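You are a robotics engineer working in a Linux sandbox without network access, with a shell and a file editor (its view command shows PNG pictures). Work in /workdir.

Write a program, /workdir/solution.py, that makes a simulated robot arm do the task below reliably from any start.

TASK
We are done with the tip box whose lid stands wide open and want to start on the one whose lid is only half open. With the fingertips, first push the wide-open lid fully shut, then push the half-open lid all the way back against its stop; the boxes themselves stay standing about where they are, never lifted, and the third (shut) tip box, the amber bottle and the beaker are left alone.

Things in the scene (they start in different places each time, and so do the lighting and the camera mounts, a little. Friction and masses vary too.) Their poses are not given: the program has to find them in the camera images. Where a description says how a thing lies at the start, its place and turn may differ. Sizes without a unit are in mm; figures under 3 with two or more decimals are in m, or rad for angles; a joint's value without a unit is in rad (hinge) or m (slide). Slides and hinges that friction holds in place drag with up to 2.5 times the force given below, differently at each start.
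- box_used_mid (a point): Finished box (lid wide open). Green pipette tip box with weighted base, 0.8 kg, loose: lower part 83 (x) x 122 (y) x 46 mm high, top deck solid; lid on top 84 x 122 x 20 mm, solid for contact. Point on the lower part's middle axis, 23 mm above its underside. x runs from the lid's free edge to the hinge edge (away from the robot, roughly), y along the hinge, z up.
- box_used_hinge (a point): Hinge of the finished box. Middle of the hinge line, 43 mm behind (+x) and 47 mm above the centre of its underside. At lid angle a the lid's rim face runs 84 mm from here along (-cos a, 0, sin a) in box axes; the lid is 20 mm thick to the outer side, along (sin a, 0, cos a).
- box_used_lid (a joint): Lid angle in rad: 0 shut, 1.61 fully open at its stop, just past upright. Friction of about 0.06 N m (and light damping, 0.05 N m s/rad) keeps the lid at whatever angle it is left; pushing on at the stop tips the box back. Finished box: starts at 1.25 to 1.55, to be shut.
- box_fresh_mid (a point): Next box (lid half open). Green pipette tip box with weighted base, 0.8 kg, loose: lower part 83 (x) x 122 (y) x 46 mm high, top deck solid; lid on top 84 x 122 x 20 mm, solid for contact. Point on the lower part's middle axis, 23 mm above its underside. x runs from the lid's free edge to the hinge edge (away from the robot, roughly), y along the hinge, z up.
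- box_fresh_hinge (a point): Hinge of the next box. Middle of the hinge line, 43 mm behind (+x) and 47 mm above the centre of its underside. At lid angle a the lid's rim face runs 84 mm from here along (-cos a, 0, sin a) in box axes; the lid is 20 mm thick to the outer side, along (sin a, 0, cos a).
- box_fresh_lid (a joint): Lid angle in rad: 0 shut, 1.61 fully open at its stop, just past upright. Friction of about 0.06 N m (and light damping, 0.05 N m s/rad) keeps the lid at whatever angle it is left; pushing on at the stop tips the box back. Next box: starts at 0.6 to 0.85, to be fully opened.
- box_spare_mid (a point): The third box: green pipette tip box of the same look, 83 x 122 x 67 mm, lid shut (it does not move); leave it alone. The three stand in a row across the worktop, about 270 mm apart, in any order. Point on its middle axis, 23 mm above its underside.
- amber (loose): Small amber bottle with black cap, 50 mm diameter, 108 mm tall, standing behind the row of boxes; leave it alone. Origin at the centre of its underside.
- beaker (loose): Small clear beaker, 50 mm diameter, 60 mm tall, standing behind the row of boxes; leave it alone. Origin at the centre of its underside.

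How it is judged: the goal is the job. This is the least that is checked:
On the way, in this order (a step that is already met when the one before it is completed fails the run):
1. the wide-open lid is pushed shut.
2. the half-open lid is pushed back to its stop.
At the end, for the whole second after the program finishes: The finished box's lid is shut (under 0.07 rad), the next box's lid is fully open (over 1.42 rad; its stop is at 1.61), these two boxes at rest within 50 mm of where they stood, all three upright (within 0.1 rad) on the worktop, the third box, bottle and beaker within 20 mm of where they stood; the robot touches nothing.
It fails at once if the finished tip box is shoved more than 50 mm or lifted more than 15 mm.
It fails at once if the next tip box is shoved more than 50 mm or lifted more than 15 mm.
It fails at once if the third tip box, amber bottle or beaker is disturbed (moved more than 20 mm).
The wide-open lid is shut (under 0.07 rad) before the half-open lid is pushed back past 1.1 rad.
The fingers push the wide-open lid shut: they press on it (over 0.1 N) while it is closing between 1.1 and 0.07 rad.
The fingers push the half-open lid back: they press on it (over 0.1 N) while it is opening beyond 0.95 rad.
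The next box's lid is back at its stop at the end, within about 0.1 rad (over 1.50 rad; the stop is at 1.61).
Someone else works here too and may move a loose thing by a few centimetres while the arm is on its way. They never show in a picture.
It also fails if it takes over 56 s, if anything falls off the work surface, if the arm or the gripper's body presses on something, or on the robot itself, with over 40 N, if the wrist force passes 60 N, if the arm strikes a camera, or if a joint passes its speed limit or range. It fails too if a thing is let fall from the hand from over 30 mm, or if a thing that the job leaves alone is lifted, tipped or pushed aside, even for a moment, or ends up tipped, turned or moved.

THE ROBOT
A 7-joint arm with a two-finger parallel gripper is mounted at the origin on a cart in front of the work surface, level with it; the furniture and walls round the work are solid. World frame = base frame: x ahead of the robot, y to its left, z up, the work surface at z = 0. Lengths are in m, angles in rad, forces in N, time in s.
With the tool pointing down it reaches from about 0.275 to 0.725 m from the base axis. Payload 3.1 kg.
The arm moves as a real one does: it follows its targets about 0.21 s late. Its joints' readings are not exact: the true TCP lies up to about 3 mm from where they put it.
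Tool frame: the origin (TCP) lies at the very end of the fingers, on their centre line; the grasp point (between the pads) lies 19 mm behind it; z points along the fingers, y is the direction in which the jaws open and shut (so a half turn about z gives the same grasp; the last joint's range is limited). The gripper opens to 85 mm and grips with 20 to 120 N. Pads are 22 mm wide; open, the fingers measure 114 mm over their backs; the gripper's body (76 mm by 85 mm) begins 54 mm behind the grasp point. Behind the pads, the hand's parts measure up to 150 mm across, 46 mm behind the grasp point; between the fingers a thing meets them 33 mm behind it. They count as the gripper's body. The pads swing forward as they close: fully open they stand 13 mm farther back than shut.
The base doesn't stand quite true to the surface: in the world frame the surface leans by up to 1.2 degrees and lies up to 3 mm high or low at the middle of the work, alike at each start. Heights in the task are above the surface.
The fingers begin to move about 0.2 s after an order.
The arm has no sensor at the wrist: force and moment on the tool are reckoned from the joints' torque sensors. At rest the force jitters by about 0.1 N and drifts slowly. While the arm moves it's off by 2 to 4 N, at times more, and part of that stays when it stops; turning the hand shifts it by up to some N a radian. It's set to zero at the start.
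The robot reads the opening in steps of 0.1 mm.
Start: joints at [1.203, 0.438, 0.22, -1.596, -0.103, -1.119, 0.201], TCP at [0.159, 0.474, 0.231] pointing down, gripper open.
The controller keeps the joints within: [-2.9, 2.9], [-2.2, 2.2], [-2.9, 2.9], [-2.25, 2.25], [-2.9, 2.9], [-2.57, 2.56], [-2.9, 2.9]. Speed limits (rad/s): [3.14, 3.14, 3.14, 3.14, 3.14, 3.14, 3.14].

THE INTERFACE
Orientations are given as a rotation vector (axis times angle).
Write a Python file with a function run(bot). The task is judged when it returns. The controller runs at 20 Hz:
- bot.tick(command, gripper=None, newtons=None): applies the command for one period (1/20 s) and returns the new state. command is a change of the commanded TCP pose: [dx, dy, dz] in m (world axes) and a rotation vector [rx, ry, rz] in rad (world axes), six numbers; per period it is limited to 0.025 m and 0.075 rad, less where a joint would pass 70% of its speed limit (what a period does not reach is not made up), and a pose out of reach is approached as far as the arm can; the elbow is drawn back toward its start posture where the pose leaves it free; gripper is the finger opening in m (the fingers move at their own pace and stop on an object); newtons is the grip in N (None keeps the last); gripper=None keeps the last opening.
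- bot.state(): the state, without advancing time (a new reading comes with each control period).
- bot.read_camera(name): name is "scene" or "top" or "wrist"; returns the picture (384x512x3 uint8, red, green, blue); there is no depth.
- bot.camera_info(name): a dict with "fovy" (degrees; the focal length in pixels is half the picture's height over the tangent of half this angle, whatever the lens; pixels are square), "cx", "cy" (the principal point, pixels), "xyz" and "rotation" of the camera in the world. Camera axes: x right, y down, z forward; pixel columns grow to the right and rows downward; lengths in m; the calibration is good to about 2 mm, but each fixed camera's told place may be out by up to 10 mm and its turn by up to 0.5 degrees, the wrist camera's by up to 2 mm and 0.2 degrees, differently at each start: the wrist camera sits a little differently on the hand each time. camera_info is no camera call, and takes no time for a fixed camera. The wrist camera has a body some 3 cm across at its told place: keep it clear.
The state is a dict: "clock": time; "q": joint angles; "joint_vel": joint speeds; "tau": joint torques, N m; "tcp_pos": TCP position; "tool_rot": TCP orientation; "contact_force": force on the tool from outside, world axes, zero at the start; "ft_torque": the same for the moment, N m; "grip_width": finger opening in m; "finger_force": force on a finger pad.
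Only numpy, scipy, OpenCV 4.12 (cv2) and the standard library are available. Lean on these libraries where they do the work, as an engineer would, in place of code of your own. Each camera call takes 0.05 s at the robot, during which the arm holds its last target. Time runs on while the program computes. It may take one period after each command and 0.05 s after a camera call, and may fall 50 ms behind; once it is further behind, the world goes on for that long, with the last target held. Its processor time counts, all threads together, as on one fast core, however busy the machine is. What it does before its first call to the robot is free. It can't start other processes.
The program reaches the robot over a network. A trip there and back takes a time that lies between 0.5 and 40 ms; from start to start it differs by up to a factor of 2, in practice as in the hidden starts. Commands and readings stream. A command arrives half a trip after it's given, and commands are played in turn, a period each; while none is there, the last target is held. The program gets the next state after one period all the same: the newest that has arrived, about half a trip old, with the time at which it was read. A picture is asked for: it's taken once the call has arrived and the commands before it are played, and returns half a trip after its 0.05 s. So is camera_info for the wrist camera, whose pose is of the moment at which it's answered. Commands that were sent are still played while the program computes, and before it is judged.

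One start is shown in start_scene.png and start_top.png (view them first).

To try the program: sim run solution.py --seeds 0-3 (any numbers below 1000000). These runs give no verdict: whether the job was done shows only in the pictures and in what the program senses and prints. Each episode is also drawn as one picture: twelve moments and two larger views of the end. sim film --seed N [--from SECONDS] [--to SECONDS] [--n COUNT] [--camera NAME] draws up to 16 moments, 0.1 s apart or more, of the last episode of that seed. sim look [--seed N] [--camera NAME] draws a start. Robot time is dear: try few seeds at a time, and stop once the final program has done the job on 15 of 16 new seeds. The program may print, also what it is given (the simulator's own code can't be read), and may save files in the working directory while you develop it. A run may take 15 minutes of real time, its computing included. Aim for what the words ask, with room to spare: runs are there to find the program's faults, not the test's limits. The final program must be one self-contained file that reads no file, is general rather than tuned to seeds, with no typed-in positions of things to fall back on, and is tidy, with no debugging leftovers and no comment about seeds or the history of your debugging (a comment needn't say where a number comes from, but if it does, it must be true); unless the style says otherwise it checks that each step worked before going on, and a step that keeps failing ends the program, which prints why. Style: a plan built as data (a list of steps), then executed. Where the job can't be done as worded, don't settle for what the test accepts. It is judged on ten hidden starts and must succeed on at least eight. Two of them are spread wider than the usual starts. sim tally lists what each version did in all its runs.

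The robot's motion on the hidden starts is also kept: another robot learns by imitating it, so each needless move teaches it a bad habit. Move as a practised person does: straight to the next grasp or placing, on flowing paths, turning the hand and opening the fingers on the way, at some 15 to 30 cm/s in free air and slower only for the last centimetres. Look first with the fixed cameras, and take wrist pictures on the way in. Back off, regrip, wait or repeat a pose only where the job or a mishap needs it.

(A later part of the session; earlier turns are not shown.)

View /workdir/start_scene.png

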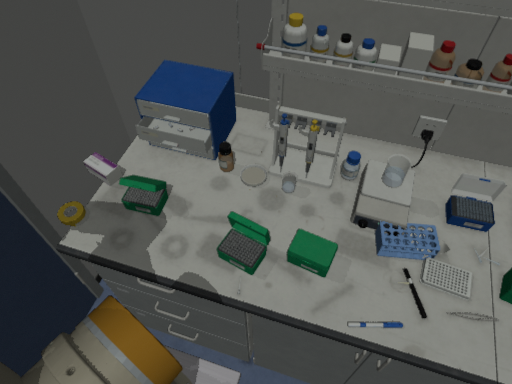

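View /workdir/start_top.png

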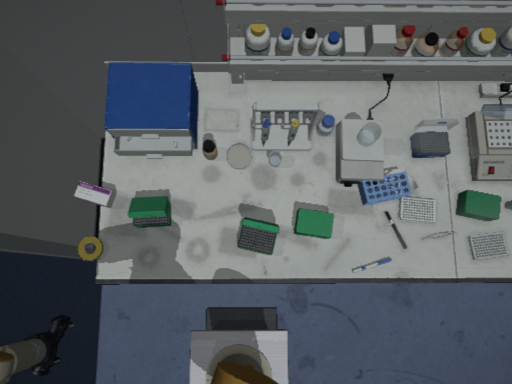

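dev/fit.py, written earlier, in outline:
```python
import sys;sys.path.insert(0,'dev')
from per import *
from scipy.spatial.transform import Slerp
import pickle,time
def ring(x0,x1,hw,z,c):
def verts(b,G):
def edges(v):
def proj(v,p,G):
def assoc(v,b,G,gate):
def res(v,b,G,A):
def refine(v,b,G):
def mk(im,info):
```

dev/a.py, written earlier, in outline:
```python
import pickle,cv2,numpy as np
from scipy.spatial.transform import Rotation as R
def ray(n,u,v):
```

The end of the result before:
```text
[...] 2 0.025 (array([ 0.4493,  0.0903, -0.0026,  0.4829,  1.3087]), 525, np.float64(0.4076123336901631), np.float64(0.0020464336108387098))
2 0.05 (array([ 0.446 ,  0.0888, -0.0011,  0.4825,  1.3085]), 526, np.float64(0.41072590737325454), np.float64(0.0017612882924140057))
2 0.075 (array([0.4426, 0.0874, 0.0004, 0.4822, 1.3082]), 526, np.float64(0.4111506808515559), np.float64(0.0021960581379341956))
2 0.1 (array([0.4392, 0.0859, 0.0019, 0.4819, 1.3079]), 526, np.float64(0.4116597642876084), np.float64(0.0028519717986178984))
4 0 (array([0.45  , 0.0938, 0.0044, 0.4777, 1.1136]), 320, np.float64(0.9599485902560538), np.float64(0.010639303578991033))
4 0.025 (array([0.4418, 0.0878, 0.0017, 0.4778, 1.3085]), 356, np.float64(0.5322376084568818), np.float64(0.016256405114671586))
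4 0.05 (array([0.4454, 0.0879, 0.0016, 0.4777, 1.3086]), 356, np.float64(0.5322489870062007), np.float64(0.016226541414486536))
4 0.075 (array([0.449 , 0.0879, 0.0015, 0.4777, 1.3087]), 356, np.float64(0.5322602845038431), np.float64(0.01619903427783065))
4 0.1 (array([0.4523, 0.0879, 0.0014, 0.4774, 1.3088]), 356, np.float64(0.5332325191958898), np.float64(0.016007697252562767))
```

```bash
cd /workdir; cat > dev/d.py <<'E'
from fit import *
L=pickle.load(open('data/obs.pkl','rb'));P=L['pics'];o=[]
B=[np.array(x) for x in ([0.445 ,  0.0862, -0.006 ,  0.4811,  1.2686],[0.5548,  0.2865, -0.0082, -0.4437,  0.8088])]
for k in (1,5,6,8,9,10):
    p=P[k];v=mk(p['im'],p['i1']);b=B[p['tag']]
    if k!=10: b=refine(v,b,G0)[0]
    im=cv2.resize(v.img,None,fx=3,fy=3,interpolation=cv2.INTER_CUBIC);uv=proj(v,verts(b,G0),G0)
    for lo,hi in((0,16),(16,40)): cv2.polylines(im,[np.int32((cv2.convexHull(np.float32(uv[lo:hi]))*3+1)*16)],True,(255,0,255),1,cv2.LINE_AA,4)
    for q in assoc(v,b,G0,3)[0][::3]: cv2.circle(im,tuple(np.int32(q*3+1)),1,(255,255,0),-1)
    c=int(uv[:,0].min()*3-20);im=np.pad(im,((0,0),(0,600),(0,0)));o.append(im[(0 if k>6 else 200):,c:c+1020][:600])
cv2.imwrite('dev/o.png',np.vstack([np.hstack(o[i:i+2]) for i in (0,2,4)])[...,::-1])
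E
python3 dev/d.py
```

View /workdir/dev/o.png

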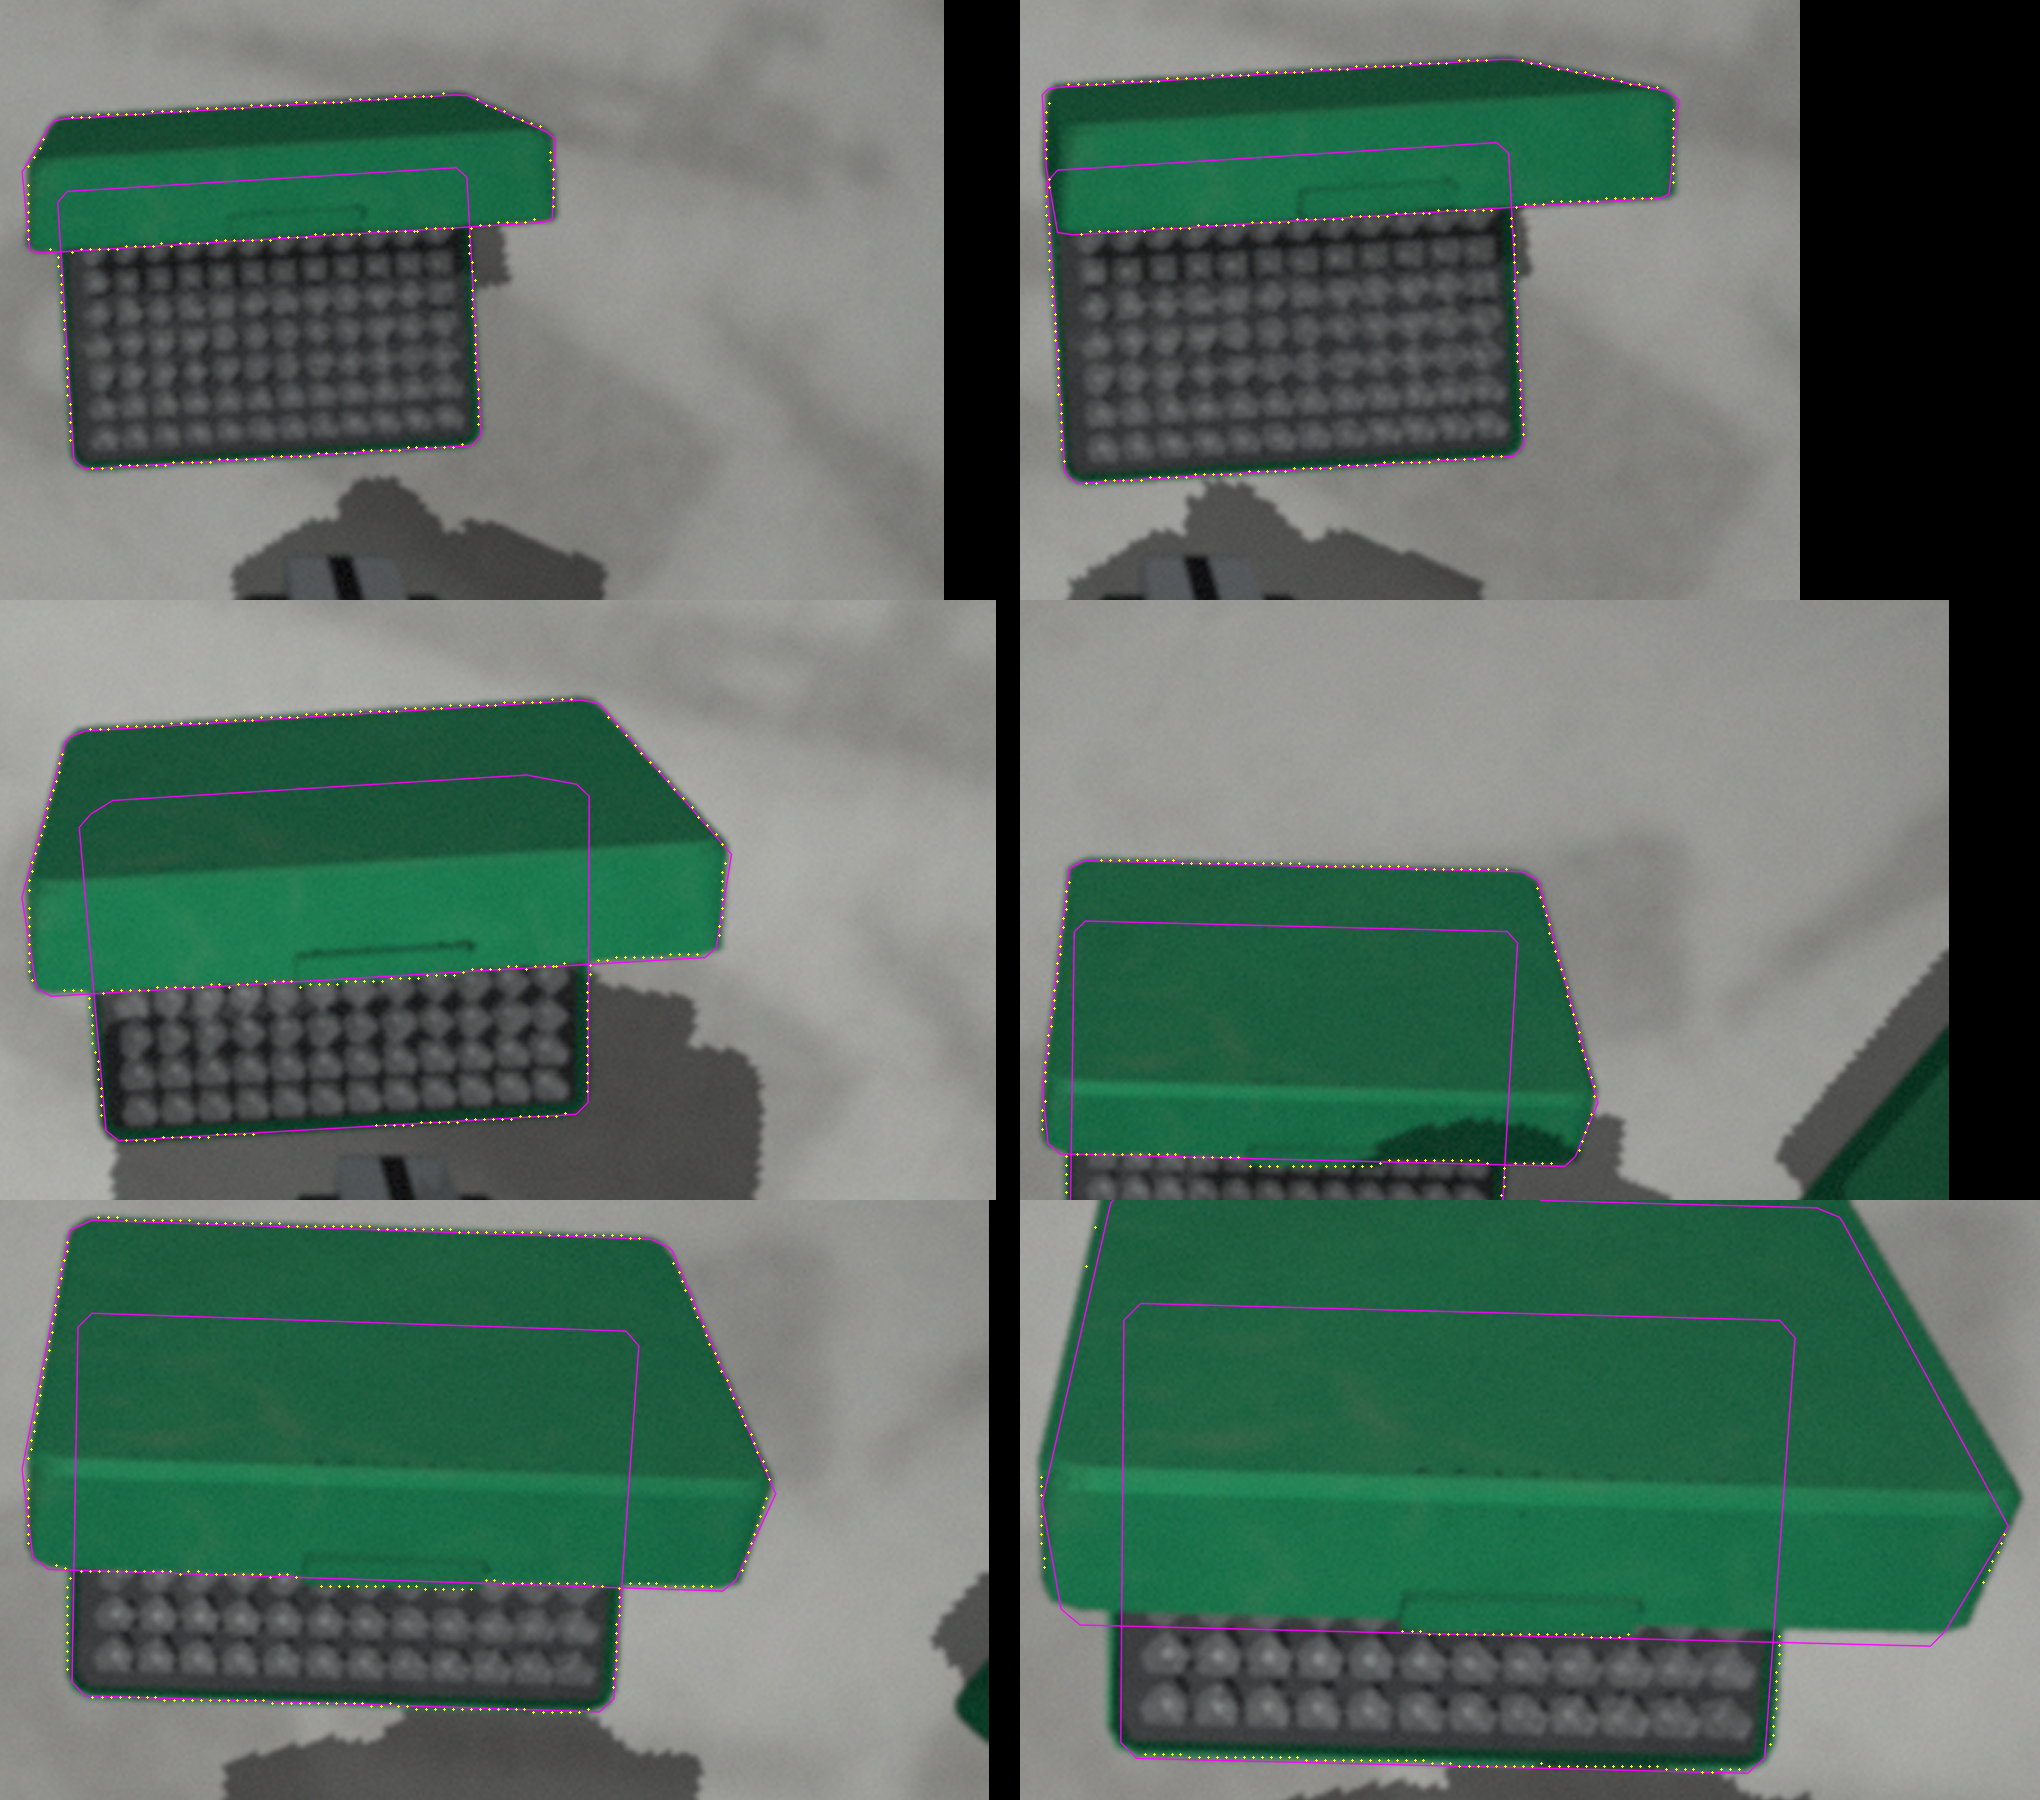

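```bash
cd /workdir; cat > dev/e.py <<'E'
import fit
from fit import *
old=fit.edges
def edges(v):
    p,n=old(v)
    g=cv2.GaussianBlur(v.img.astype(np.float32),(3,3),0);s=g[...,1]-g[...,0]
    t=np.arange(-2,4.01,.5);q=(p[:,None]+t[:,None]*n[:,None]).astype(np.float32)
    pr=cv2.remap(s,q[...,0],q[...,1],cv2.INTER_LINEAR)
    d=np.clip(-np.diff(pr,axis=1),0,None)**2
    off=(d*(t[1:]-.25)).sum(1)/(d.sum(1)+1e-6)
    return p+off[:,None]*n,n
fit.edges=edges
L=pickle.load(open('data/obs.pkl','rb'));P=L['pics']
V=[];A=[];B=np.array(L['bs'])
for k in (1,5,6,8,9,10,12,11):
    p=P[k];v=mk(p['im'],p['i1']);r=refine(v,L['bs'][p['tag']],G0);print(k,p['tag'],r);V.append((p['tag'],v));B[p['tag']]=r[0];A.append(assoc(v,r[0],G0,4))
G0['fs']=0;G0['k2']=0
def proj2(v,p,G):
    q=(p-v.pos)@v.R;x=q[:,:2]/q[:,2:];r2=(x**2).sum(1,keepdims=True)
    return x*(1+G['fs']+G['k1']*r2+G['k2']*r2*r2)*v.f+v.c
fit.proj=proj2
keys=list(G0);n=len(V)
for sig in (np.array([.0005]*10+[1,.02,.02,1e-5,1e-5]),np.array([.002]*10+[1,.02,.02,1e-5,1e-5]),np.array([.002]*10+[1,.02,.02,.1,1e-5])):
    def f(x):
        g=dict(zip(keys,x[15:15+len(keys)]));b=x[:15].reshape(3,5);o=x[15+len(keys):].reshape(n,3)
        return np.concatenate([res(v,b[t]+np.r_[oo,0,0],g,a)/3 for (t,v),a,oo in zip(V,A,o)]+[(np.array(list(g.values()))-list(G0.values()))/sig,[b[2,4]*1000],o.ravel()/.0005])
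    r=least_squares(f,np.r_[B.ravel(),list(G0.values()),np.zeros(3*n)],x_scale='jac');G=dict(zip(keys,r.x[15:]))
    print(r.x[:15].reshape(3,5),{k:round(float(x),4) for k,x in G.items()},r.fun.std()*3);print(r.x[-3*n:].reshape(n,3)*1000)
E
python3 dev/e.py
```

```text
1 0 (array([ 0.4449,  0.0865, -0.0042,  0.4802,  1.2722]), 611, np.float64(0.5963508716147987), np.float64(-0.04079269868875322))
5 0 (array([ 0.4444,  0.0868, -0.0035,  0.4797,  1.2715]), 746, np.float64(0.45688257158363405), np.float64(-0.027546015504541457))
6 0 (array([ 0.4438,  0.0857, -0.0055,  0.4797,  1.2672]), 712, np.float64(0.760147865627644), np.float64(0.09687480998658833))
8 1 (array([ 0.5548,  0.2867, -0.0071, -0.4444,  0.8139]), 627, np.float64(0.8006888639405698), np.float64(0.1838538357302487))
9 1 (array([ 0.5576,  0.2864, -0.0026, -0.4494,  0.8152]), 834, np.float64(1.058404926989525), np.float64(0.17899197773058273))
10 1 (array([ 0.5609,  0.2938,  0.0098, -0.4447,  0.8018]), 539, np.float64(0.7677354191075069), np.float64(-0.0453061435963668))
12 2 (array([ 0.5242, -0.2784, -0.0062, -0.1641,  0.0352]), 464, np.float64(0.2935204858480626), np.float64(-0.012879720227115006))
11 2 (array([ 0.5244, -0.2787, -0.0095, -0.1635,  0.0324]), 379, np.float64(0.21166676091271341), np.float64(0.007721263726575914))
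[[ 0.444   0.0877  0.0015  0.4811  1.2963]
 [ 0.5578  0.2913  0.0075 -0.4471  0.8243]
 [ 0.5263 -0.2786 -0.0002 -0.1617  0.0002]] {'bx': 0.0395, 'bw': 0.0604, 'bh': 0.0465, 'l0': 0.0023, 'l1': 0.084, 'lw': 0.0583, 't0': 0.0002, 't1': 0.02, 'f': 0.002, 'taper': 0.001, 'k1': 0.0253, 'tx': 0.0162, 'ty': -0.0142, 'fs': -0.0, 'k2': 0.0} 1.0616096921068325
[[ 0.2016 -0.4587  0.2105]
 [-0.6934  0.3451 -0.4723]
 [ 0.4917  0.1136  0.2618]
 [-1.3804 -1.6927 -1.6376]
 [-0.2602 -1.7702 -2.2719]
 [ 1.6406  3.4629  3.9094]
 [ 0.0991  0.0503  0.1594]
 [-0.0991 -0.0503 -0.1594]]
[[ 0.4431  0.0882  0.0063  0.4812  1.2901]
 [ 0.5572  0.2925  0.0117 -0.4474  0.8266]
 [ 0.5278 -0.2782  0.0046 -0.1612  0.0002]] {'bx': 0.0375, 'bw': 0.0589, 'bh': 0.0488, 'l0': 0.0042, 'l1': 0.0839, 'lw': 0.0568, 't0': 0.0015, 't1': 0.0205, 'f': 0.0016, 'taper': 0.001, 'k1': 0.0291, 'tx': 0.0167, 'ty': -0.0147, 'fs': -0.0, 'k2': 0.0} 0.9726210461729383
[[-0.1031 -0.9209  0.5861]
 [-1.3925  0.6191 -0.4938]
 [ 1.4956  0.3019 -0.0923]
 [-0.8918 -1.957  -0.7496]
 [-0.5442 -1.5963 -2.0778]
 [ 1.436   3.5533  2.8274]
 [ 0.227   0.0745 -0.3891]
 [-0.227  -0.0745  0.3891]]
[[ 0.4435  0.0877  0.0076  0.4816  1.2853]
 [ 0.5576  0.2918  0.0126 -0.4472  0.8189]
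 [ 0.5276 -0.2786  0.0055 -0.1608  0.0002]] {'bx': 0.0381, 'bw': 0.0598, 'bh': 0.0491, 'l0': 0.0037, 'l1': 0.0842, 'lw': 0.0576, 't0': 0.0021, 't1': 0.0213, 'f': 0.0016, 'taper': 0.001, 'k1': 0.0212, 'tx': 0.0154, 'ty': -0.0143, 'fs': -0.0188, 'k2': 0.0} 0.9692654428196019
[[-0.1412 -0.7736  0.6571]
 [-1.2493  0.3325 -0.3657]
 [ 1.3905  0.4411 -0.2914]
 [-1.093  -1.9382 -0.6162]
 [-0.3822 -1.7063 -2.0675]
 [ 1.4752  3.6445  2.6837]
 [ 0.1644  0.105  -0.517 ]
 [-0.1644 -0.105   0.517 ]]
```

```bash
cd /workdir; sed -i "s/r=refine(v,L\['bs'\]\[p\['tag'\]\],G0)/r=refine(v,B[p['tag']].copy(),G0)/; s/(1,5,6,8,9,10,12,11)/(1,5,6,3,8,9,10,11,12)/" dev/e.py; python3 dev/e.py
```

```text
1 0 (array([ 0.4449,  0.0865, -0.0042,  0.4802,  1.2722]), 611, np.float64(0.5963508716147987), np.float64(-0.04079269868875322))
5 0 (array([ 0.4444,  0.0868, -0.0035,  0.4797,  1.2715]), 746, np.float64(0.4567231740092864), np.float64(-0.026685710374831098))
6 0 (array([ 0.4438,  0.0857, -0.0055,  0.4797,  1.2672]), 712, np.float64(0.7600418162288117), np.float64(0.09731166951325548))
3 0 (array([ 0.4434,  0.0852, -0.0089,  0.4841,  1.259 ]), 278, np.float64(0.3726320455844727), np.float64(-0.012039718736785904))
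8 1 (array([ 0.5548,  0.2867, -0.0071, -0.4444,  0.8139]), 627, np.float64(0.8006888639405698), np.float64(0.1838538357302487))
9 1 (array([ 0.5576,  0.2864, -0.0026, -0.4494,  0.8152]), 834, np.float64(1.0580387375514837), np.float64(0.18090237087507394))
10 1 (array([ 0.5556,  0.2864, -0.0042, -0.4434,  0.8266]), 691, np.float64(0.5818448205238148), np.float64(0.005712289971091381))
11 2 (array([ 0.5244, -0.2787, -0.0095, -0.1635,  0.0324]), 379, np.float64(0.21166676091271341), np.float64(0.007721263726575914))
12 2 (array([ 0.5242, -0.2784, -0.0062, -0.1641,  0.0354]), 464, np.float64(0.2934971208088767), np.float64(-0.011738946820354904))
[[ 0.4438  0.0869 -0.0021  0.4807  1.2776]
 [ 0.5559  0.288  -0.0004 -0.4459  0.8162]
 [ 0.5247 -0.2788 -0.0036 -0.1632  0.0001]] {'bx': 0.0407, 'bw': 0.0609, 'bh': 0.0459, 'l0': 0.0013, 'l1': 0.0844, 'lw': 0.0594, 't0': 0.0001, 't1': 0.0202, 'f': 0.0017, 'taper': 0.001, 'k1': 0.0211, 'tx': 0.0081, 'ty': -0.0, 'fs': -0.0, 'k2': 0.0} 0.662077953131145
[[ 0.5503 -0.1272  0.0475]
 [-0.1087  0.2774 -0.1727]
 [-0.2159 -0.1207  0.2579]
 [-0.2257 -0.0295 -0.1326]
 [-0.944   0.116  -0.5449]
 [ 1.0907 -0.1279  0.6831]
 [-0.1467  0.0119 -0.1381]
 [-0.0155 -0.0831 -0.4883]
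 [ 0.0155  0.0831  0.4883]]
[[ 0.4436  0.0871  0.0003  0.4809  1.276 ]
 [ 0.5557  0.2883  0.0019 -0.4456  0.8153]
 [ 0.5252 -0.2787 -0.0013 -0.1626  0.0001]] {'bx': 0.0401, 'bw': 0.0605, 'bh': 0.0457, 'l0': 0.0018, 'l1': 0.084, 'lw': 0.0588, 't0': 0.0004, 't1': 0.0203, 'f': 0.0017, 'taper': 0.001, 'k1': 0.0149, 'tx': 0.0076, 'ty': -0.0002, 'fs': -0.0, 'k2': -0.0} 0.6352687274475721
[[ 0.27   -0.3308  0.0935]
 [-0.5014  0.2717 -0.1916]
 [ 0.0411 -0.0489  0.1584]
 [ 0.1903  0.108  -0.0604]
 [-0.7699  0.032  -0.2734]
 [ 0.9826 -0.0707  0.7442]
 [-0.2127  0.0387 -0.4708]
 [-0.0772 -0.0901 -0.2888]
 [ 0.0772  0.0901  0.2888]]
[[ 0.4437  0.0871  0.0005  0.4809  1.2758]
 [ 0.5557  0.2883  0.002  -0.4456  0.8148]
 [ 0.5252 -0.2787 -0.0012 -0.1626  0.0001]] {'bx': 0.0401, 'bw': 0.0606, 'bh': 0.0457, 'l0': 0.0018, 'l1': 0.084, 'lw': 0.0588, 't0': 0.0004, 't1': 0.0203, 'f': 0.0017, 'taper': 0.001, 'k1': 0.0144, 'tx': 0.0076, 'ty': -0.0002, 'fs': -0.0011, 'k2': -0.0} 0.6352354907521811
[[ 0.2768 -0.3232  0.1003]
 [-0.4881  0.2622 -0.184 ]
 [ 0.0624 -0.0333  0.1404]
 [ 0.1488  0.0943 -0.0567]
 [-0.776   0.0332 -0.2585]
 [ 0.9898 -0.0728  0.7468]
 [-0.2139  0.0396 -0.4883]
 [-0.0751 -0.0919 -0.2762]
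 [ 0.0751  0.0919  0.2762]]
```

```bash
cd /workdir; cat > dev/k.py <<'E'
from fit import *
L=pickle.load(open('data/obs.pkl','rb'));S=L['st']
t=np.array([s['clock'] for s in S]);p=np.array([s['tcp_pos'] for s in S]);c=np.array([s['cmd'] for s in S]);q=np.array([s['q'] for s in S]);R=Rotation.from_rotvec([s['tool_rot'] for s in S])
def fk(x,q):
    r=Rotation.identity(len(q));o=np.zeros((len(q),3));x=x.reshape(-1,3)
    for i,(ax,s) in enumerate(zip('zyzyzyz',SG)):
        o=o+r.apply(x[i]);r=r*Rotation.from_euler(ax,s*q[:,i:i+1])
    return o+r.apply(x[7]),r
import itertools
best=None
for sg in itertools.product((1,-1),repeat=5):
    SG=(1,1)+sg;e=(fk(np.zeros(24),q)[1].inv()*R);e=(e*e[0].inv()).magnitude().max()
    if best is None or e<best[0]: best=e,SG
print(best);SG=best[1]
x0=np.zeros((8,3));x0[1,2]=.35;x0[3,2]=.4;x0[5,2]=.4;x0[7,2]=.3
r=least_squares(lambda x:np.r_[(fk(x,q)[0]-p).ravel(),(x-x0.ravel())*.003],x0.ravel());print(r.x.reshape(-1,3),r.fun.std(),(fk(r.x,q)[1].inv()*R)[0].as_rotvec())
pickle.dump((r.x,SG,(fk(r.x,q)[1].inv()*R)[0].as_rotvec()),open('data/kin.pkl','wb'))
# commands are held during camera calls
T=np.c_[t-.05,t].ravel()+np.tile([1e-6,0],len(t));C=np.c_[np.vstack([c[:1],c[:-1]]),c].reshape(-1,3)
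for lag in (.15,.17,.19,.2,.21,.23):
    e=p-np.array([np.interp(t-lag,T,x) for x in C.T]).T;print(lag,e.mean(0)*1e3,e.std(0)*1e3)
E
python3 dev/k.py
```

```text
(np.float64(1.9199487142281164e-15), (1, 1, 1, -1, 1, -1, 1))
[[ 0.     -0.      0.008 ]
 [-0.      0.0597  0.358 ]
 [ 0.      0.0597  0.0083]
 [-0.     -0.0497  0.4083]
 [-0.     -0.0497 -0.0366]
 [ 0.     -0.037   0.3634]
 [-0.     -0.037   0.0301]
 [-0.     -0.      0.3301]] 1.1683379850318002e-05 [ 0.     -0.      3.1412]
0.15 [-0.2466  5.7426  2.574 ] [4.586  9.4013 4.5094]
0.17 [0.0888 5.0256 2.4713] [3.6843 7.4394 3.7566]
0.19 [0.4243 4.3086 2.3687] [2.8424 5.4865 3.0464]
0.2 [0.588  3.95   2.3173] [2.4431 4.5174 2.7179]
0.21 [0.7515 3.59   2.2674] [2.0552 3.5537 2.4047]
0.23 [1.0807 2.871  2.1667] [1.476  1.7039 1.8997]
```

```bash
cd /workdir; cat > solution.py <<'E'
"""Shut the wide-open tip box, then push the half-open one's lid back to its stop.

The fixed cameras tell the three boxes apart. On the way in, wrist pictures refine
the pose and lid angle of the box to be worked on; the closed fingertips then carry
the lid round its hinge, and a wrist picture on the way out checks the result.

Units are m, rad, N and s. Box axes: origin at the centre of the underside, x from
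the lid's free edge to the hinge, z up.
"""
from itertools import product
from typing import Callable, NamedTuple

import cv2
import numpy as np
from scipy.interpolate import BSpline
from scipy.optimize import least_squares, linear_sum_assignment
from scipy.spatial.transform import Rotation, Slerp

# Tip box
HINGE = np.array([0.043, 0.0, 0.047])
LID_LENGTH = 0.084
LID_THICKNESS = 0.020
LID_STOP = 1.61
TYPICAL_LID = {"used": 1.4, "fresh": 0.72, "spare": 0.0}

# Robot
PERIOD = 0.05
LAG = 0.24                  # from a command to its reading, network included
PICTURE_AGE = 0.05          # of a picture, at the reading that comes with it
PAD_WIDTH = 0.022
FINGER_GAP = 0.003
SHOULDER = np.array([0.0, 0.0, 0.366])
WRIST_TO_TCP = 0.36
MIN_WRIST_REACH = 0.38      # nearer to the shoulder, the elbow nears its limit
HAND_IN_PICTURE = np.int32([(262, 240), (368, 240), (388, 303), (512, 303), (512, 384),
                            (100, 384), (200, 303), (260, 303)])

# Motion
TRAVEL_SPEED = 0.28
NEAR_SPEED = 0.15
PUSH_SPEED = 0.065
CREEP_SPEED = 0.012
ACCELERATION = 0.6
TURN_RATE = 1.2
TOUCH_FORCE = 5.0
BUMP_FORCE = 14.0
ATTEMPTS = 3
UP = np.array([0.0, 0.0, 1.0])


class Failed(Exception):
    """Something did not go as planned; the message says what."""


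def unit(v):
    return v / (np.linalg.norm(v, axis=-1, keepdims=True) + 1e-12)


# ---------------------------------------------------------------- box model

def ring(x0, x1, half_width, z, chamfer=0.003):
    """Corners of a chamfered rectangle at height z."""
    half = ((x0, half_width - chamfer), (x0 + chamfer, half_width),
            (x1 - chamfer, half_width), (x1, half_width - chamfer))
    return [(x, side * y, z) for side in (-1, 1) for x, y in half]


# Shapes as the cameras see them. Lid corners are (from hinge, along hinge, outward).
BODY_CORNERS = np.array(ring(-0.0395, 0.0395, 0.0597, 0.0) + ring(-0.0405, 0.0405, 0.0607, 0.046))
DECK_CORNERS = np.array(ring(-0.038, 0.038, 0.058, 0.048))
LID_CORNERS = np.array(ring(0.0015, 0.0843, 0.0592, 0.0) + ring(0.0015, 0.0843, 0.0592, 0.0185)
                       + ring(0.0032, 0.0826, 0.0575, 0.0202))


def lid_axes(angle):
    """Directions from the hinge to the free edge, and out of the lid's outer face."""
    c, s = np.cos(angle), np.sin(angle)
    return np.array([-c, 0.0, s]), np.array([s, 0.0, c])


class Box(NamedTuple):
    x: float
    y: float
    z: float
    yaw: float
    lid: float

    def to_world(self, points):
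        c, s = np.cos(self.yaw), np.sin(self.yaw)
        return np.asarray(points) @ np.array([[c, s, 0], [-s, c, 0], [0, 0, 1]]) + self[:3]

    def lid_to_world(self, points):
        along, outward = lid_axes(self.lid)
        return self.to_world(HINGE + points @ np.array([along, (0, 1, 0), outward]))


# ---------------------------------------------------------------- vision

class View:
    """A picture's green pixels, with the camera that took it."""

    def __init__(self, image, info, position, rotation, hidden=None):
        red, green, blue = cv2.split(cv2.GaussianBlur(image, (3, 3), 0.6).astype(np.float32))
        self.chroma = green - red
        is_green = (self.chroma > 0.13 * (green + red) + 4) & (green > 1.1 * blue)
        self.green = np.where(is_green, np.float32(1), np.float32(-1))  # 0 where hidden
        if hidden is not None:
            cv2.fillPoly(self.green, [hidden], 0)
        self.focal = image.shape[0] / 2 / np.tan(np.radians(info["fovy"]) / 2)
        self.centre = np.array([info["cx"], info["cy"]])
        self.position, self.axes = np.asarray(position), rotation.as_matrix()

    def project(self, points):
        local = (points - self.position) @ self.axes
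        return local[..., :2] / local[..., 2:] * self.focal + self.centre

    def unproject(self, pixels, height):
        rays = np.insert((pixels - self.centre) / self.focal, 2, 1.0, axis=-1) @ self.axes.T
        return self.position + rays * (height - self.position[2]) / rays[..., 2:]


def sample(image, pixels, mode=cv2.INTER_NEAREST):
    return cv2.remap(image, pixels.astype(np.float32), None, mode)


def slide_template(view, box, reach):
    """Slide the box's green silhouette over the picture: best score and the box put there."""
    middle = box.to_world([0, 0, 0.07])
    pixels_per_m = view.focal / np.linalg.norm(middle - view.position)
    scale = min(1.0, 400 / pixels_per_m)
    parts = [view.project(p) * scale for p in (box.to_world(BODY_CORNERS), box.to_world(DECK_CORNERS),
                                               box.lid_to_world(LID_CORNERS))]
    low = np.floor(np.vstack(parts).min(0))
    size = (np.vstack(parts).max(0) - low).astype(int) + 2
    template = np.zeros(size[::-1], np.float32)
    for part, weight in zip(parts, (1, -0.5, 1)):
        cv2.fillConvexPoly(template, cv2.convexHull(np.int32((part - low) * 16)), weight, shift=4)
    margin = int(reach * pixels_per_m * scale)
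    crop = np.c_[np.eye(2) * scale, margin - low]
    window = cv2.warpAffine(view.green, crop, tuple(size + 2 * margin))
    # A bare deck earns nothing, a green one is penalised.
    scores = (cv2.matchTemplate(window, np.maximum(template, 0), cv2.TM_CCORR)
              + cv2.matchTemplate(np.maximum(window, 0), np.minimum(template, 0), cv2.TM_CCORR))
    _, score, _, at = cv2.minMaxLoc(scores)
    x, y, _ = view.unproject(view.project(middle) + (np.array(at) - margin) / scale, middle[2])
    return score, box._replace(x=x, y=y)


def best_template(views, candidates, reach):
    """The candidate that fits all the views best, at its mean place in them, and its score."""
    results = []
    for box in candidates:
        scores, boxes = zip(*(slide_template(view, box, reach) for view in views))
        results.append((sum(scores), Box(*np.mean(boxes, axis=0))))
    return max(results)


def survey(bot):
    """Find the three boxes with the fixed cameras and name them by their lids."""
    views = []
    for name in ("top", "scene"):
        info = bot.camera_info(name)
        views.append(View(bot.read_camera(name), info, info["xyz"], Rotation.from_rotvec(info["rotation"])))
    spots = views[0].unproject(np.argwhere(views[0].green > 0)[:, ::-1], 0.06)[:, :2]
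    within_reach = (np.linalg.norm(spots, axis=1) < 0.8) & (np.abs(spots[:, 1]) < 0.6) & (spots[:, 0] > 0.2)
    spots = spots[within_reach].astype(np.float32)
    if len(spots) < 1000:
        raise Failed("the top camera does not show three green boxes")
    _, _, centres = cv2.kmeans(spots, 3, None, (cv2.TERM_CRITERIA_MAX_ITER, 20, 0), 5, cv2.KMEANS_PP_CENTERS)
    yaws = np.radians(np.arange(-55, 56, 11))
    fits = [[best_template(views, [Box(*centre, 0.0, yaw, lid) for yaw in yaws], 0.07) for centre in centres]
            for lid in TYPICAL_LID.values()]
    _, chosen = linear_sum_assignment([[score for score, _ in row] for row in fits], maximize=True)
    return {name: row[i][1] for name, row, i in zip(TYPICAL_LID, fits, chosen)}


def outline(view, corners, to_world, spacing=4.0):
    """Points on a convex part's silhouette, in its own axes, and their outward picture normals."""
    pixels = view.project(to_world(corners))
    hull = cv2.convexHull(pixels.astype(np.float32), returnPoints=False).ravel()
    points, normals = [], []
    for i, j in zip(hull, np.roll(hull, -1)):
        du, dv = pixels[j] - pixels[i]
        shares = np.linspace(0, 1, int(np.hypot(du, dv) / spacing))[1:-1, None]
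        points.append(corners[i] + shares * (corners[j] - corners[i]))
        normals.append(np.tile(unit(np.array([dv, -du])), (len(shares), 1)))
    return np.vstack(points), np.vstack(normals), pixels[hull].astype(np.float32)


def green_edges(view, pixels, normals, search):
    """Distance along each normal to the nearest place where green ends; nan if there is none."""
    steps = np.arange(-search, search + 1)
    green = sample(view.green, pixels[:, None] + steps[:, None] * normals[:, None])
    between = steps[:-1] + 0.5
    distance = np.where((green[:, :-1] > 0) & (green[:, 1:] < 0), np.abs(between), np.inf)
    around = between[distance.argmin(1), None] + np.arange(-2.5, 3, 0.5)
    chroma = sample(view.chroma, pixels[:, None] + around[..., None] * normals[:, None], cv2.INTER_LINEAR)
    fall = np.maximum(-np.diff(chroma), 0) ** 2 + 1e-6
    offsets = np.average(around[:, :-1] + 0.25, axis=1, weights=fall)
    return np.where(np.isfinite(distance.min(1)), offsets, np.nan)


def fit_outline(view, guess):
    """Pull the model's outline onto the green edges: the box, and the share of outline that fits."""
    box = guess
    slack = np.array([0.02, 0.02, 0.003, 0.2, 0.2])
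    for search in (20, 12, 6, 4):
        body, body_normals, _ = outline(view, BODY_CORNERS, box.to_world)
        lid, lid_normals, lid_hull = outline(view, LID_CORNERS, box.lid_to_world)
        normals = np.vstack([body_normals, lid_normals])

        def project(b):
            return view.project(np.vstack([b.to_world(body), b.lid_to_world(lid)]))

        pixels = project(box)
        visible = sample(view.green, pixels[None])[0] != 0
        visible[:len(body)] &= [cv2.pointPolygonTest(lid_hull, p, True) < -1 for p in pixels[:len(body)]]
        offsets = green_edges(view, pixels, normals, search)
        found = visible & np.isfinite(offsets)
        if found.sum() < 40:
            return box, 0.0

        def residuals(values):
            gaps = ((project(Box(*values)) - pixels) * normals).sum(1) - offsets
            return np.r_[gaps[found], (values - guess) / slack]

        fit = least_squares(residuals, box, loss="soft_l1", f_scale=search / 5, x_scale=slack, max_nfev=4)
        box = Box(*fit.x)
    return box, np.sum(np.abs(fit.fun[:-len(slack)]) < 2) / visible.sum()


def locate(view, expected):
    """The box in a wrist picture. It is sought farther afield if it is not as expected."""
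    box, share = fit_outline(view, expected)
    if share < 0.85:
        guess = expected
        for turn, swing, reach in ((0.25, 0.15, 0.08), (0.08, 0.08, 0.02)):
            candidates = [guess._replace(yaw=guess.yaw + i * turn, lid=guess.lid + j * swing)
                          for i, j in product((-1, 0, 1), repeat=2)]
            _, guess = best_template([view], candidates, reach)
        box, share = max((box, share), fit_outline(view, guess), key=lambda fit: fit[1])
    return box if share > 0.7 else None


# ---------------------------------------------------------------- motion

class Arm:
    """Streams smooth paths to the robot and takes wrist pictures along them."""

    def __init__(self, bot):
        self.bot = bot
        self.lens = bot.camera_info("wrist")
        self.state = bot.state()
        self.position = np.array(self.state["tcp_pos"])
        self.rotation = Rotation.from_rotvec(self.state["tool_rot"])
        self.velocity = np.zeros(3)
        self.lens_offset = self.rotation.inv().apply(self.lens["xyz"] - self.position)
        self.lens_turn = self.rotation.inv() * Rotation.from_rotvec(self.lens["rotation"])
        self.times, self.targets, self.forces = [], [], []

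    def step(self, position, rotation):
        """One period. At low speed, any steady gap between target and TCP is trimmed away."""
        move = position - self.position
        trim = np.zeros(3)
        if self.times and np.linalg.norm(move) < 0.12 * PERIOD:
            due = [np.interp(self.state["clock"] - LAG, self.times, axis) for axis in np.transpose(self.targets)]
            trim = 0.08 * np.clip(due - self.state["tcp_pos"], -0.004, 0.004)
        turn = (rotation * self.rotation.inv()).as_rotvec()
        self.state = self.bot.tick(np.r_[move + trim, turn], FINGER_GAP, 20)
        self.times += [self.state["clock"] - 0.99 * PERIOD, self.state["clock"]]
        self.targets += [self.position, position]
        self.forces.append(self.state["contact_force"])
        self.position, self.rotation, self.velocity = position, rotation, move / PERIOD

    def force_level(self):
        """The recent force reading; it drifts, so only changes from it mean contact."""
        return np.median(self.forces[-8:], axis=0) if self.forces else np.zeros(3)

    def follow(self, path, limits, end_speed, rotation=None, turn_within=np.inf):
        """Follow a dense path under its speed limits, turning the hand on the first part."""
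        lengths = np.linalg.norm(np.diff(path, axis=0), axis=1) + 1e-9
        distance = np.r_[0, np.cumsum(lengths)]
        share = np.minimum(distance / min(turn_within, distance[-1]), 1)
        share = share ** 2 * (3 - 2 * share)
        start = self.rotation
        turn = np.zeros(3) if rotation is None else (rotation * start.inv()).as_rotvec()
        turning = np.linalg.norm(turn) * np.gradient(share, distance)
        bending = np.linalg.norm(np.gradient(unit(np.gradient(path, axis=0)), distance, axis=0), axis=1)
        speed = np.minimum(limits, np.minimum(TURN_RATE / (turning + 1e-9),
                                              np.sqrt(ACCELERATION / (bending + 1e-9))))
        speed[0], speed[-1] = np.linalg.norm(self.velocity), end_speed
        gaps = np.abs(distance[:, None] - distance)
        speed = np.sqrt(np.min(speed ** 2 + 2 * ACCELERATION * gaps, axis=1))
        time = np.r_[0, np.cumsum(2 * lengths / (speed[:-1] + speed[1:]))]
        for t in np.linspace(0, time[-1], int(np.ceil(time[-1] / PERIOD)) + 1)[1:]:
            level = self.force_level()
            self.step(np.array([np.interp(t, time, axis) for axis in path.T]),
                      Rotation.from_rotvec(turn * np.interp(t, time, share)) * start)
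            if np.linalg.norm(self.state["contact_force"] - level) > BUMP_FORCE:
                self.recoil()
                raise Failed("the hand bumped into something")

    def curve(self, *controls):
        """A path that leaves with the present velocity and rounds the corners of the given line."""
        lead = min(0.3 * np.linalg.norm(self.velocity), np.linalg.norm(controls[0] - self.position) / 2)
        ahead = [self.position + lead * unit(self.velocity)] if lead > 0.004 else []
        points = np.array([self.position, *ahead, *controls])
        degree = min(2, len(points) - 1)
        knots = np.pad(np.linspace(0, 1, len(points) - degree + 1), degree, mode="edge")
        return BSpline(knots, points, degree)(np.linspace(0, 1, 100))

    def recoil(self):
        """Take the target back to where the TCP is, and a little higher."""
        gap = self.state["tcp_pos"] + 0.005 * UP - self.position
        count = int(np.linalg.norm(gap) / 0.02) + 1
        for _ in range(count):
            self.step(self.position + gap / count, self.rotation)
        self.velocity = np.zeros(3)

    def wrist_view(self):
        """A wrist picture, with the camera's pose interpolated to the moment it was taken."""
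        before = self.state
        image = self.bot.read_camera("wrist")
        after = self.state = self.bot.state()
        share = 1 - PICTURE_AGE / max(after["clock"] - before["clock"], PICTURE_AGE)
        tcp = before["tcp_pos"] + share * (after["tcp_pos"] - before["tcp_pos"])
        tool = Slerp([0, 1], Rotation.from_rotvec([before["tool_rot"], after["tool_rot"]]))(share)
        return View(image, self.lens, tcp + tool.apply(self.lens_offset), tool * self.lens_turn, HAND_IN_PICTURE)


def hand_rotation(box, lean):
    """Jaws along the hinge, camera on the far side, the hand leaning toward the robot."""
    return Rotation.from_euler("ZYX", [box.yaw, -lean, np.pi])


def hand_axes(lean):
    """In box axes: across the pads toward the hinge side, and up the fingers."""
    c, s = np.cos(lean), np.sin(lean)
    return np.array([c, 0.0, s]), np.array([-s, 0.0, c])


def choose_lean(box, step):
    """As much lean as the elbow allows: it keeps the wrist camera off what stands behind the box."""
    room = np.hypot(box.x, box.y) + step.nearest_x - MIN_WRIST_REACH
    return np.clip(room / WRIST_TO_TCP, step.least_lean, 0.4)


def travel(arm, goal, onward, rotation, speed, end_speed):
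    """Pass through goal, already bending toward onward, on a path that keeps clear of the base."""
    heading = unit(unit(goal - arm.position) + unit(onward - goal))
    run_in = goal - heading * min(np.linalg.norm(goal - arm.position) / 3, 0.05)
    middle = (arm.position + goal) / 2
    wrist = middle - WRIST_TO_TCP * unit(arm.rotation.apply(UP) + rotation.apply(UP)) - SHOULDER
    least_radius = np.sqrt(max(MIN_WRIST_REACH ** 2 - wrist[2] ** 2, 0))
    bulge = least_radius + 0.02 - np.hypot(*wrist[:2])
    far = np.linalg.norm(goal - arm.position) > 0.3
    detour = [middle + 1.5 * bulge * unit(wrist * [1, 1, 0])] if far and bulge > 0 else []
    arm.follow(arm.curve(*detour, run_in, goal), speed, end_speed, rotation)


# ---------------------------------------------------------------- the two pushes

def tcp_on_outer_face(angle, lean, radius):
    """TCP, in box axes, with the fingertips touching the lid's outer face."""
    along, outward = lid_axes(angle)
    # Near upright, the leaning fingers' side meets the lid's edge before their tip meets its face.
    gap = (LID_LENGTH - radius) * np.tan(max(angle + lean - np.pi / 2, 0))
    return HINGE + radius * along + (LID_THICKNESS + gap) * outward + PAD_WIDTH / 2 * hand_axes(lean)[0]


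def tcp_on_rim(angle, lean, overlap):
    """TCP, in box axes, with the fingertips reaching overlap past the lid's free edge and touching it."""
    along, outward = lid_axes(angle)
    across, upward = hand_axes(lean)
    corner = LID_LENGTH * along - overlap * upward
    return HINGE + corner - max(corner @ outward, 0) * outward - PAD_WIDTH / 2 * across


def push_along(arm, box, lean, entry, stroke, speeds, end_speed):
    """Swing in through the entry points and carry on along the stroke (both in box axes)."""
    swing = arm.curve(*box.to_world([*entry, stroke[0]]))[:-1]
    to_go = np.linalg.norm(swing - box.to_world(stroke[0]), axis=1)
    limits = np.r_[np.interp(to_go, [0.01, 0.05], [speeds[0], NEAR_SPEED]), speeds]
    arm.follow(np.vstack([swing, box.to_world(stroke)]), limits, end_speed, hand_rotation(box, lean), to_go[0])


def push_shut(arm, box, lean):
    """Reach behind the lid, draw it forward and down, and press until it is felt to be shut."""
    angles = np.linspace(max(box.lid, 0.1) + 0.05, 0.05, 80)
    stroke = np.array([tcp_on_outer_face(a, lean, np.interp(a, [0, 1.5], [0.067, 0.072])) for a in angles])
    behind = stroke[0] + 0.016 * lid_axes(angles[0])[1]
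    over = behind + 0.045 * unit(hand_axes(lean)[1] + UP)
    push_along(arm, box, lean, [over, behind], stroke, np.interp(angles, [0.05, 0.25], [0.02, PUSH_SPEED]),
               CREEP_SPEED)

    shut_height = box.to_world(tcp_on_outer_face(0.0, lean, 0.067))[2]
    level = arm.force_level()
    while (arm.state["contact_force"] - level)[2] < TOUCH_FORCE:
        if arm.position[2] < shut_height - 0.012:
            raise Failed("the fingers did not feel the lid shut")
        arm.step(arm.position - CREEP_SPEED * PERIOD * UP, arm.rotation)
    height = arm.state["tcp_pos"][2] - shut_height
    arm.recoil()
    if height > 0.005:
        raise Failed("the lid stopped short of shut")
    return box._replace(lid=0.0)


def push_open(arm, box, lean):
    """Reach in under the lid's free edge, carry it up and back, and rest it on its stop."""
    angles = np.linspace(min(box.lid, 1.5) - 0.05, LID_STOP + 0.035, 80)
    # The fingers rise a little faster than the edge, so that friction lifts the lid too.
    stroke = np.array([tcp_on_rim(a, lean, np.interp(a, [0.6, 1.3], [0.018, 0.012])) for a in angles])
    across, upward = hand_axes(lean)
    ahead = stroke[0] - 0.016 * across - 0.003 * upward
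    push_along(arm, box, lean, [ahead], stroke, np.interp(angles, [1.2, LID_STOP], [PUSH_SPEED, 0.03]), 0.0)

    backward = box.to_world([1, 0, 0]) - box[:3]
    for _ in range(8):
        if (arm.position - arm.state["tcp_pos"]) @ backward < 0.001:
            break
        arm.step(arm.position, arm.rotation)
    return box._replace(lid=LID_STOP)


# ---------------------------------------------------------------- the plan

class Step(NamedTuple):
    name: str
    box: str
    nearest_x: float        # how near to the robot the push takes the TCP, in box axes
    least_lean: float
    way_in: tuple           # TCP places in box axes; a picture is taken at each but the last
    push: Callable
    way_out: tuple          # TCP places in box axes; the result is checked at the last
    exit_speed: float
    lid_range: tuple        # lid angles in the check picture that count as done


PLAN = [
    Step("shut the wide-open lid", "used", nearest_x=-0.015, least_lean=0.0,
         way_in=((-0.030, 0, 0.205), (0.020, 0, 0.178), (0.080, 0, 0.160)),
         push=push_shut, way_out=((-0.015, 0, 0.140),), exit_speed=NEAR_SPEED, lid_range=(-0.1, 0.1)),
    Step("push the half-open lid back to its stop", "fresh", nearest_x=-0.060, least_lean=-0.2,
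         way_in=((-0.035, 0, 0.195), (-0.055, 0, 0.140), (-0.055, 0, 0.080)),
         push=push_open, way_out=((0.005, 0, 0.128), (-0.020, 0, 0.185)), exit_speed=0.0, lid_range=(1.55, 1.7)),
]


def attempt(arm, boxes, step):
    """Go in, push, come out and check. The box's entry in boxes follows what is seen."""
    box = boxes[step.box]
    lean = choose_lean(box, step)
    for spot, onward, speed in zip(step.way_in, step.way_in[1:], (TRAVEL_SPEED, NEAR_SPEED)):
        travel(arm, box.to_world(spot), box.to_world(onward), hand_rotation(box, lean), speed, NEAR_SPEED)
        seen = locate(arm.wrist_view(), box)
        box = boxes[step.box] = seen or box
    if seen is None:
        raise Failed("the wrist camera did not find the box")

    expected = step.push(arm, box, lean)
    arm.follow(arm.curve(*box.to_world(step.way_out)), NEAR_SPEED, step.exit_speed)
    seen = locate(arm.wrist_view(), expected)
    if seen is None:
        raise Failed("the box does not look as it should after the push")
    boxes[step.box] = seen
    if not step.lid_range[0] < seen.lid < step.lid_range[1]:
        raise Failed(f"the lid stands at {seen.lid:.2f} rad")
    print(f"{step.name}: done, lid seen at {seen.lid:.2f} rad")


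def execute(arm, boxes, step):
    """Carry out a step. After a mishap the hand rises clear and starts the step afresh."""
    for _ in range(ATTEMPTS):
        try:
            return attempt(arm, boxes, step)
        except Failed as trouble:
            print(f"{step.name}: {trouble}")
            clear = np.r_[arm.position[:2], max(arm.position[2] + 0.02, 0.2)]
            arm.follow(arm.curve(clear), NEAR_SPEED, 0.0)
    raise Failed(f"could not {step.name} in {ATTEMPTS} attempts")


def run(bot):
    try:
        arm = Arm(bot)
        boxes = survey(bot)
        for step in PLAN:
            execute(arm, boxes, step)
    except Failed as trouble:
        print(f"Stopped: {trouble}")
E
cat > dev/t1.py <<'E'
import sys;sys.path.insert(0,'.')
from solution import *
import pickle,time
np.set_printoptions(precision=4,suppress=True,linewidth=160)
class B:
    def __init__(s,d): s.d=d
    def camera_info(s,n): return s.d[n+'_info']
    def read_camera(s,n): return s.d[n]
for k in (0,1):
    t=time.time();b=survey(B(pickle.load(open(f'data/s{k}.pkl','rb'))));print({k:np.array(v) for k,v in b.items()},time.time()-t)
L=pickle.load(open('data/obs.pkl','rb'));P=L['pics'];rng=np.random.default_rng(0)
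for k in (1,3,5,6,8,9,10,11,12):
    p=P[k];i=p['i1'];t=time.time();v=View(p['im'],i,i['xyz'],Rotation.from_rotvec(i['rotation']),HAND_IN_PICTURE);g=Box(*L['bs'][p['tag']])
    b=locate(v,g);dt=time.time()-t;print(k,np.array(b),dt,fit_outline(v,g)[1],b and fit_outline(v,b)[1])
    if b is None: continue
    ok=no=bad=0;T=[]
    for _ in range(40):
        g=Box(*(np.array(b)+rng.uniform(-1,1,5)*[.045,.045,.004,.3,.17]));t=time.time();c=locate(v,g);T.append(time.time()-t)
        if c is None: no+=1
        elif (np.abs(np.array(c)-b)<[.002,.002,.004,.02,.04]).all(): ok+=1
        else: bad+=1;print('   ',np.array(c)-b,fit_outline(v,c)[1])
    print('   ok',ok,'none',no,'bad',bad,np.mean(T))
E
OMP_NUM_THREADS=1 python3 dev/t1.py
```

```text
{'used': array([0.5127, 0.1043, 0.    , 0.    , 1.4   ]), 'fresh': array([ 0.4179, -0.1836,  0.    ,  0.    ,  0.72  ]), 'spare': array([ 0.4989,  0.329 ,  0.    , -0.192 ,  0.    ])} 0.23547887802124023
{'used': array([0.44  , 0.0909, 0.    , 0.384 , 1.4   ]), 'fresh': array([ 0.563 ,  0.2915,  0.    , -0.384 ,  0.72  ]), 'spare': array([ 0.5243, -0.2758,  0.    , -0.192 ,  0.    ])} 0.23649096488952637
1 [ 0.4443  0.0863 -0.0005  0.4817  1.2735] 0.02598118782043457 0.9863013698630136 0.9931506849315068
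   ok 36 none 4 bad 0 0.027745509147644044
3 [ 0.4439  0.0862 -0.001   0.4841  1.2706] 0.01612401008605957 1.0 1.0
   ok 40 none 0 bad 0 0.029243576526641845
5 [ 0.4435  0.0869 -0.0005  0.4799  1.2756] 0.015180587768554688 0.9774011299435028 0.9774011299435028
   ok 37 none 3 bad 0 0.028977811336517334
6 [ 0.4439  0.0863 -0.0008  0.4806  1.2743] 0.014192581176757812 0.9814814814814815 0.9754601226993865
   ok 40 none 0 bad 0 0.03068419694900513
8 [ 0.5548  0.2875 -0.001  -0.4439  0.8233] 0.016577482223510742 0.94 0.9333333333333333
   ok 40 none 0 bad 0 0.031169408559799196
9 [ 0.5569  0.2875  0.0019 -0.4492  0.8234] 0.016598224639892578 0.9211822660098522 0.9211822660098522
   ok 39 none 1 bad 0 0.0333134651184082
10 [ 0.5557  0.2875  0.0007 -0.4452  0.8259] 0.016187191009521484 0.8731707317073171 0.8780487804878049
   ok 36 none 4 bad 0 0.03723406195640564
11 [ 0.5242 -0.2796 -0.0062 -0.1626  0.0325] 0.036878347396850586 0.3888888888888889 0.8977272727272727
    [-0.0001  0.0001  0.0026 -0.0053 -0.0986] 0.898876404494382
    [-0.      0.0001  0.0031 -0.0047 -0.1076] 0.898876404494382
    [ 0.0001  0.0001  0.0033 -0.0045 -0.1127] 0.898876404494382
    [ 0.0001  0.0001  0.0034 -0.0043 -0.1145] 0.898876404494382
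    [ 0.0001  0.0001  0.0034 -0.0044 -0.1142] 0.898876404494382
    [-0.0001  0.0001  0.0027 -0.0053 -0.0993] 0.898876404494382
    [-0.      0.0001  0.0031 -0.0046 -0.1082] 0.898876404494382
    [-0.0001  0.0001  0.0027 -0.0053 -0.0985] 0.898876404494382
    [-0.0001  0.0001  0.0027 -0.0053 -0.0994] 0.898876404494382
    [-0.0001  0.0001  0.0028 -0.0051 -0.102 ] 0.898876404494382
    [-0.0001  0.0001  0.0025 -0.0055 -0.0955] 0.898876404494382
    [-0.0001  0.0001  0.0026 -0.0054 -0.0982] 0.898876404494382
    [ 0.0001  0.0001  0.0035 -0.0043 -0.116 ] 0.898876404494382
    [ 0.0001  0.0001  0.0034 -0.0044 -0.1133] 0.898876404494382
    [-0.0001  0.0001  0.0026 -0.0054 -0.0975] 0.898876404494382
    [-0.0001  0.0001  0.0026 -0.0054 -0.0969] 0.898876404494382
    [-0.0002  0.0001  0.0023 -0.0055 -0.0874] 0.898876404494382
    [-0.0001  0.0001  0.0025 -0.0055 -0.0958] 0.898876404494382
    [-0.0001  0.0001  0.0027 -0.0053 -0.0991] 0.898876404494382
    [-0.0001  0.0001  0.0026 -0.0054 -0.0966] 0.898876404494382
    [-0.0001  0.0001  0.0026 -0.0054 -0.0967] 0.898876404494382
    [-0.0001  0.0001  0.0028 -0.0052 -0.1009] 0.898876404494382
    [-0.0001  0.0001  0.0027 -0.0053 -0.0986] 0.898876404494382
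    [-0.0001  0.0001  0.0026 -0.0054 -0.0978] 0.898876404494382
    [-0.0001  0.0001  0.0027 -0.0052 -0.0999] 0.898876404494382
    [-0.0001  0.0001  0.0026 -0.0055 -0.0966] 0.898876404494382
    [ 0.0001  0.0001  0.0034 -0.0044 -0.1134] 0.898876404494382
    [ 0.0001  0.0001  0.0034 -0.0044 -0.1147] 0.898876404494382
    [-0.0001  0.0001  0.0025 -0.0054 -0.0961] 0.898876404494382
    [-0.0001  0.0001  0.0027 -0.0052 -0.099 ] 0.898876404494382
    [-0.0001  0.0001  0.0027 -0.0053 -0.0993] 0.898876404494382
    [ 0.      0.0001  0.0032 -0.0045 -0.1098] 0.898876404494382
    [-0.0001  0.0001  0.0028 -0.0052 -0.1023] 0.898876404494382
    [-0.0001  0.0001  0.0028 -0.0052 -0.1016] 0.898876404494382
    [-0.0001  0.0001  0.0028 -0.0051 -0.1018] 0.898876404494382
    [-0.0001  0.0001  0.0026 -0.0054 -0.0967] 0.898876404494382
    [-0.0001  0.0001  0.0025 -0.0054 -0.0963] 0.898876404494382
    [-0.      0.      0.003  -0.0044 -0.1019] 0.8953488372093024
   ok 2 none 0 bad 38 0.02560964822769165
12 [ 0.5225 -0.2796 -0.0045 -0.1624  0.0124] 0.03621625900268555 0.0 0.8888888888888888
   ok 40 none 0 bad 0 0.028739786148071288
```

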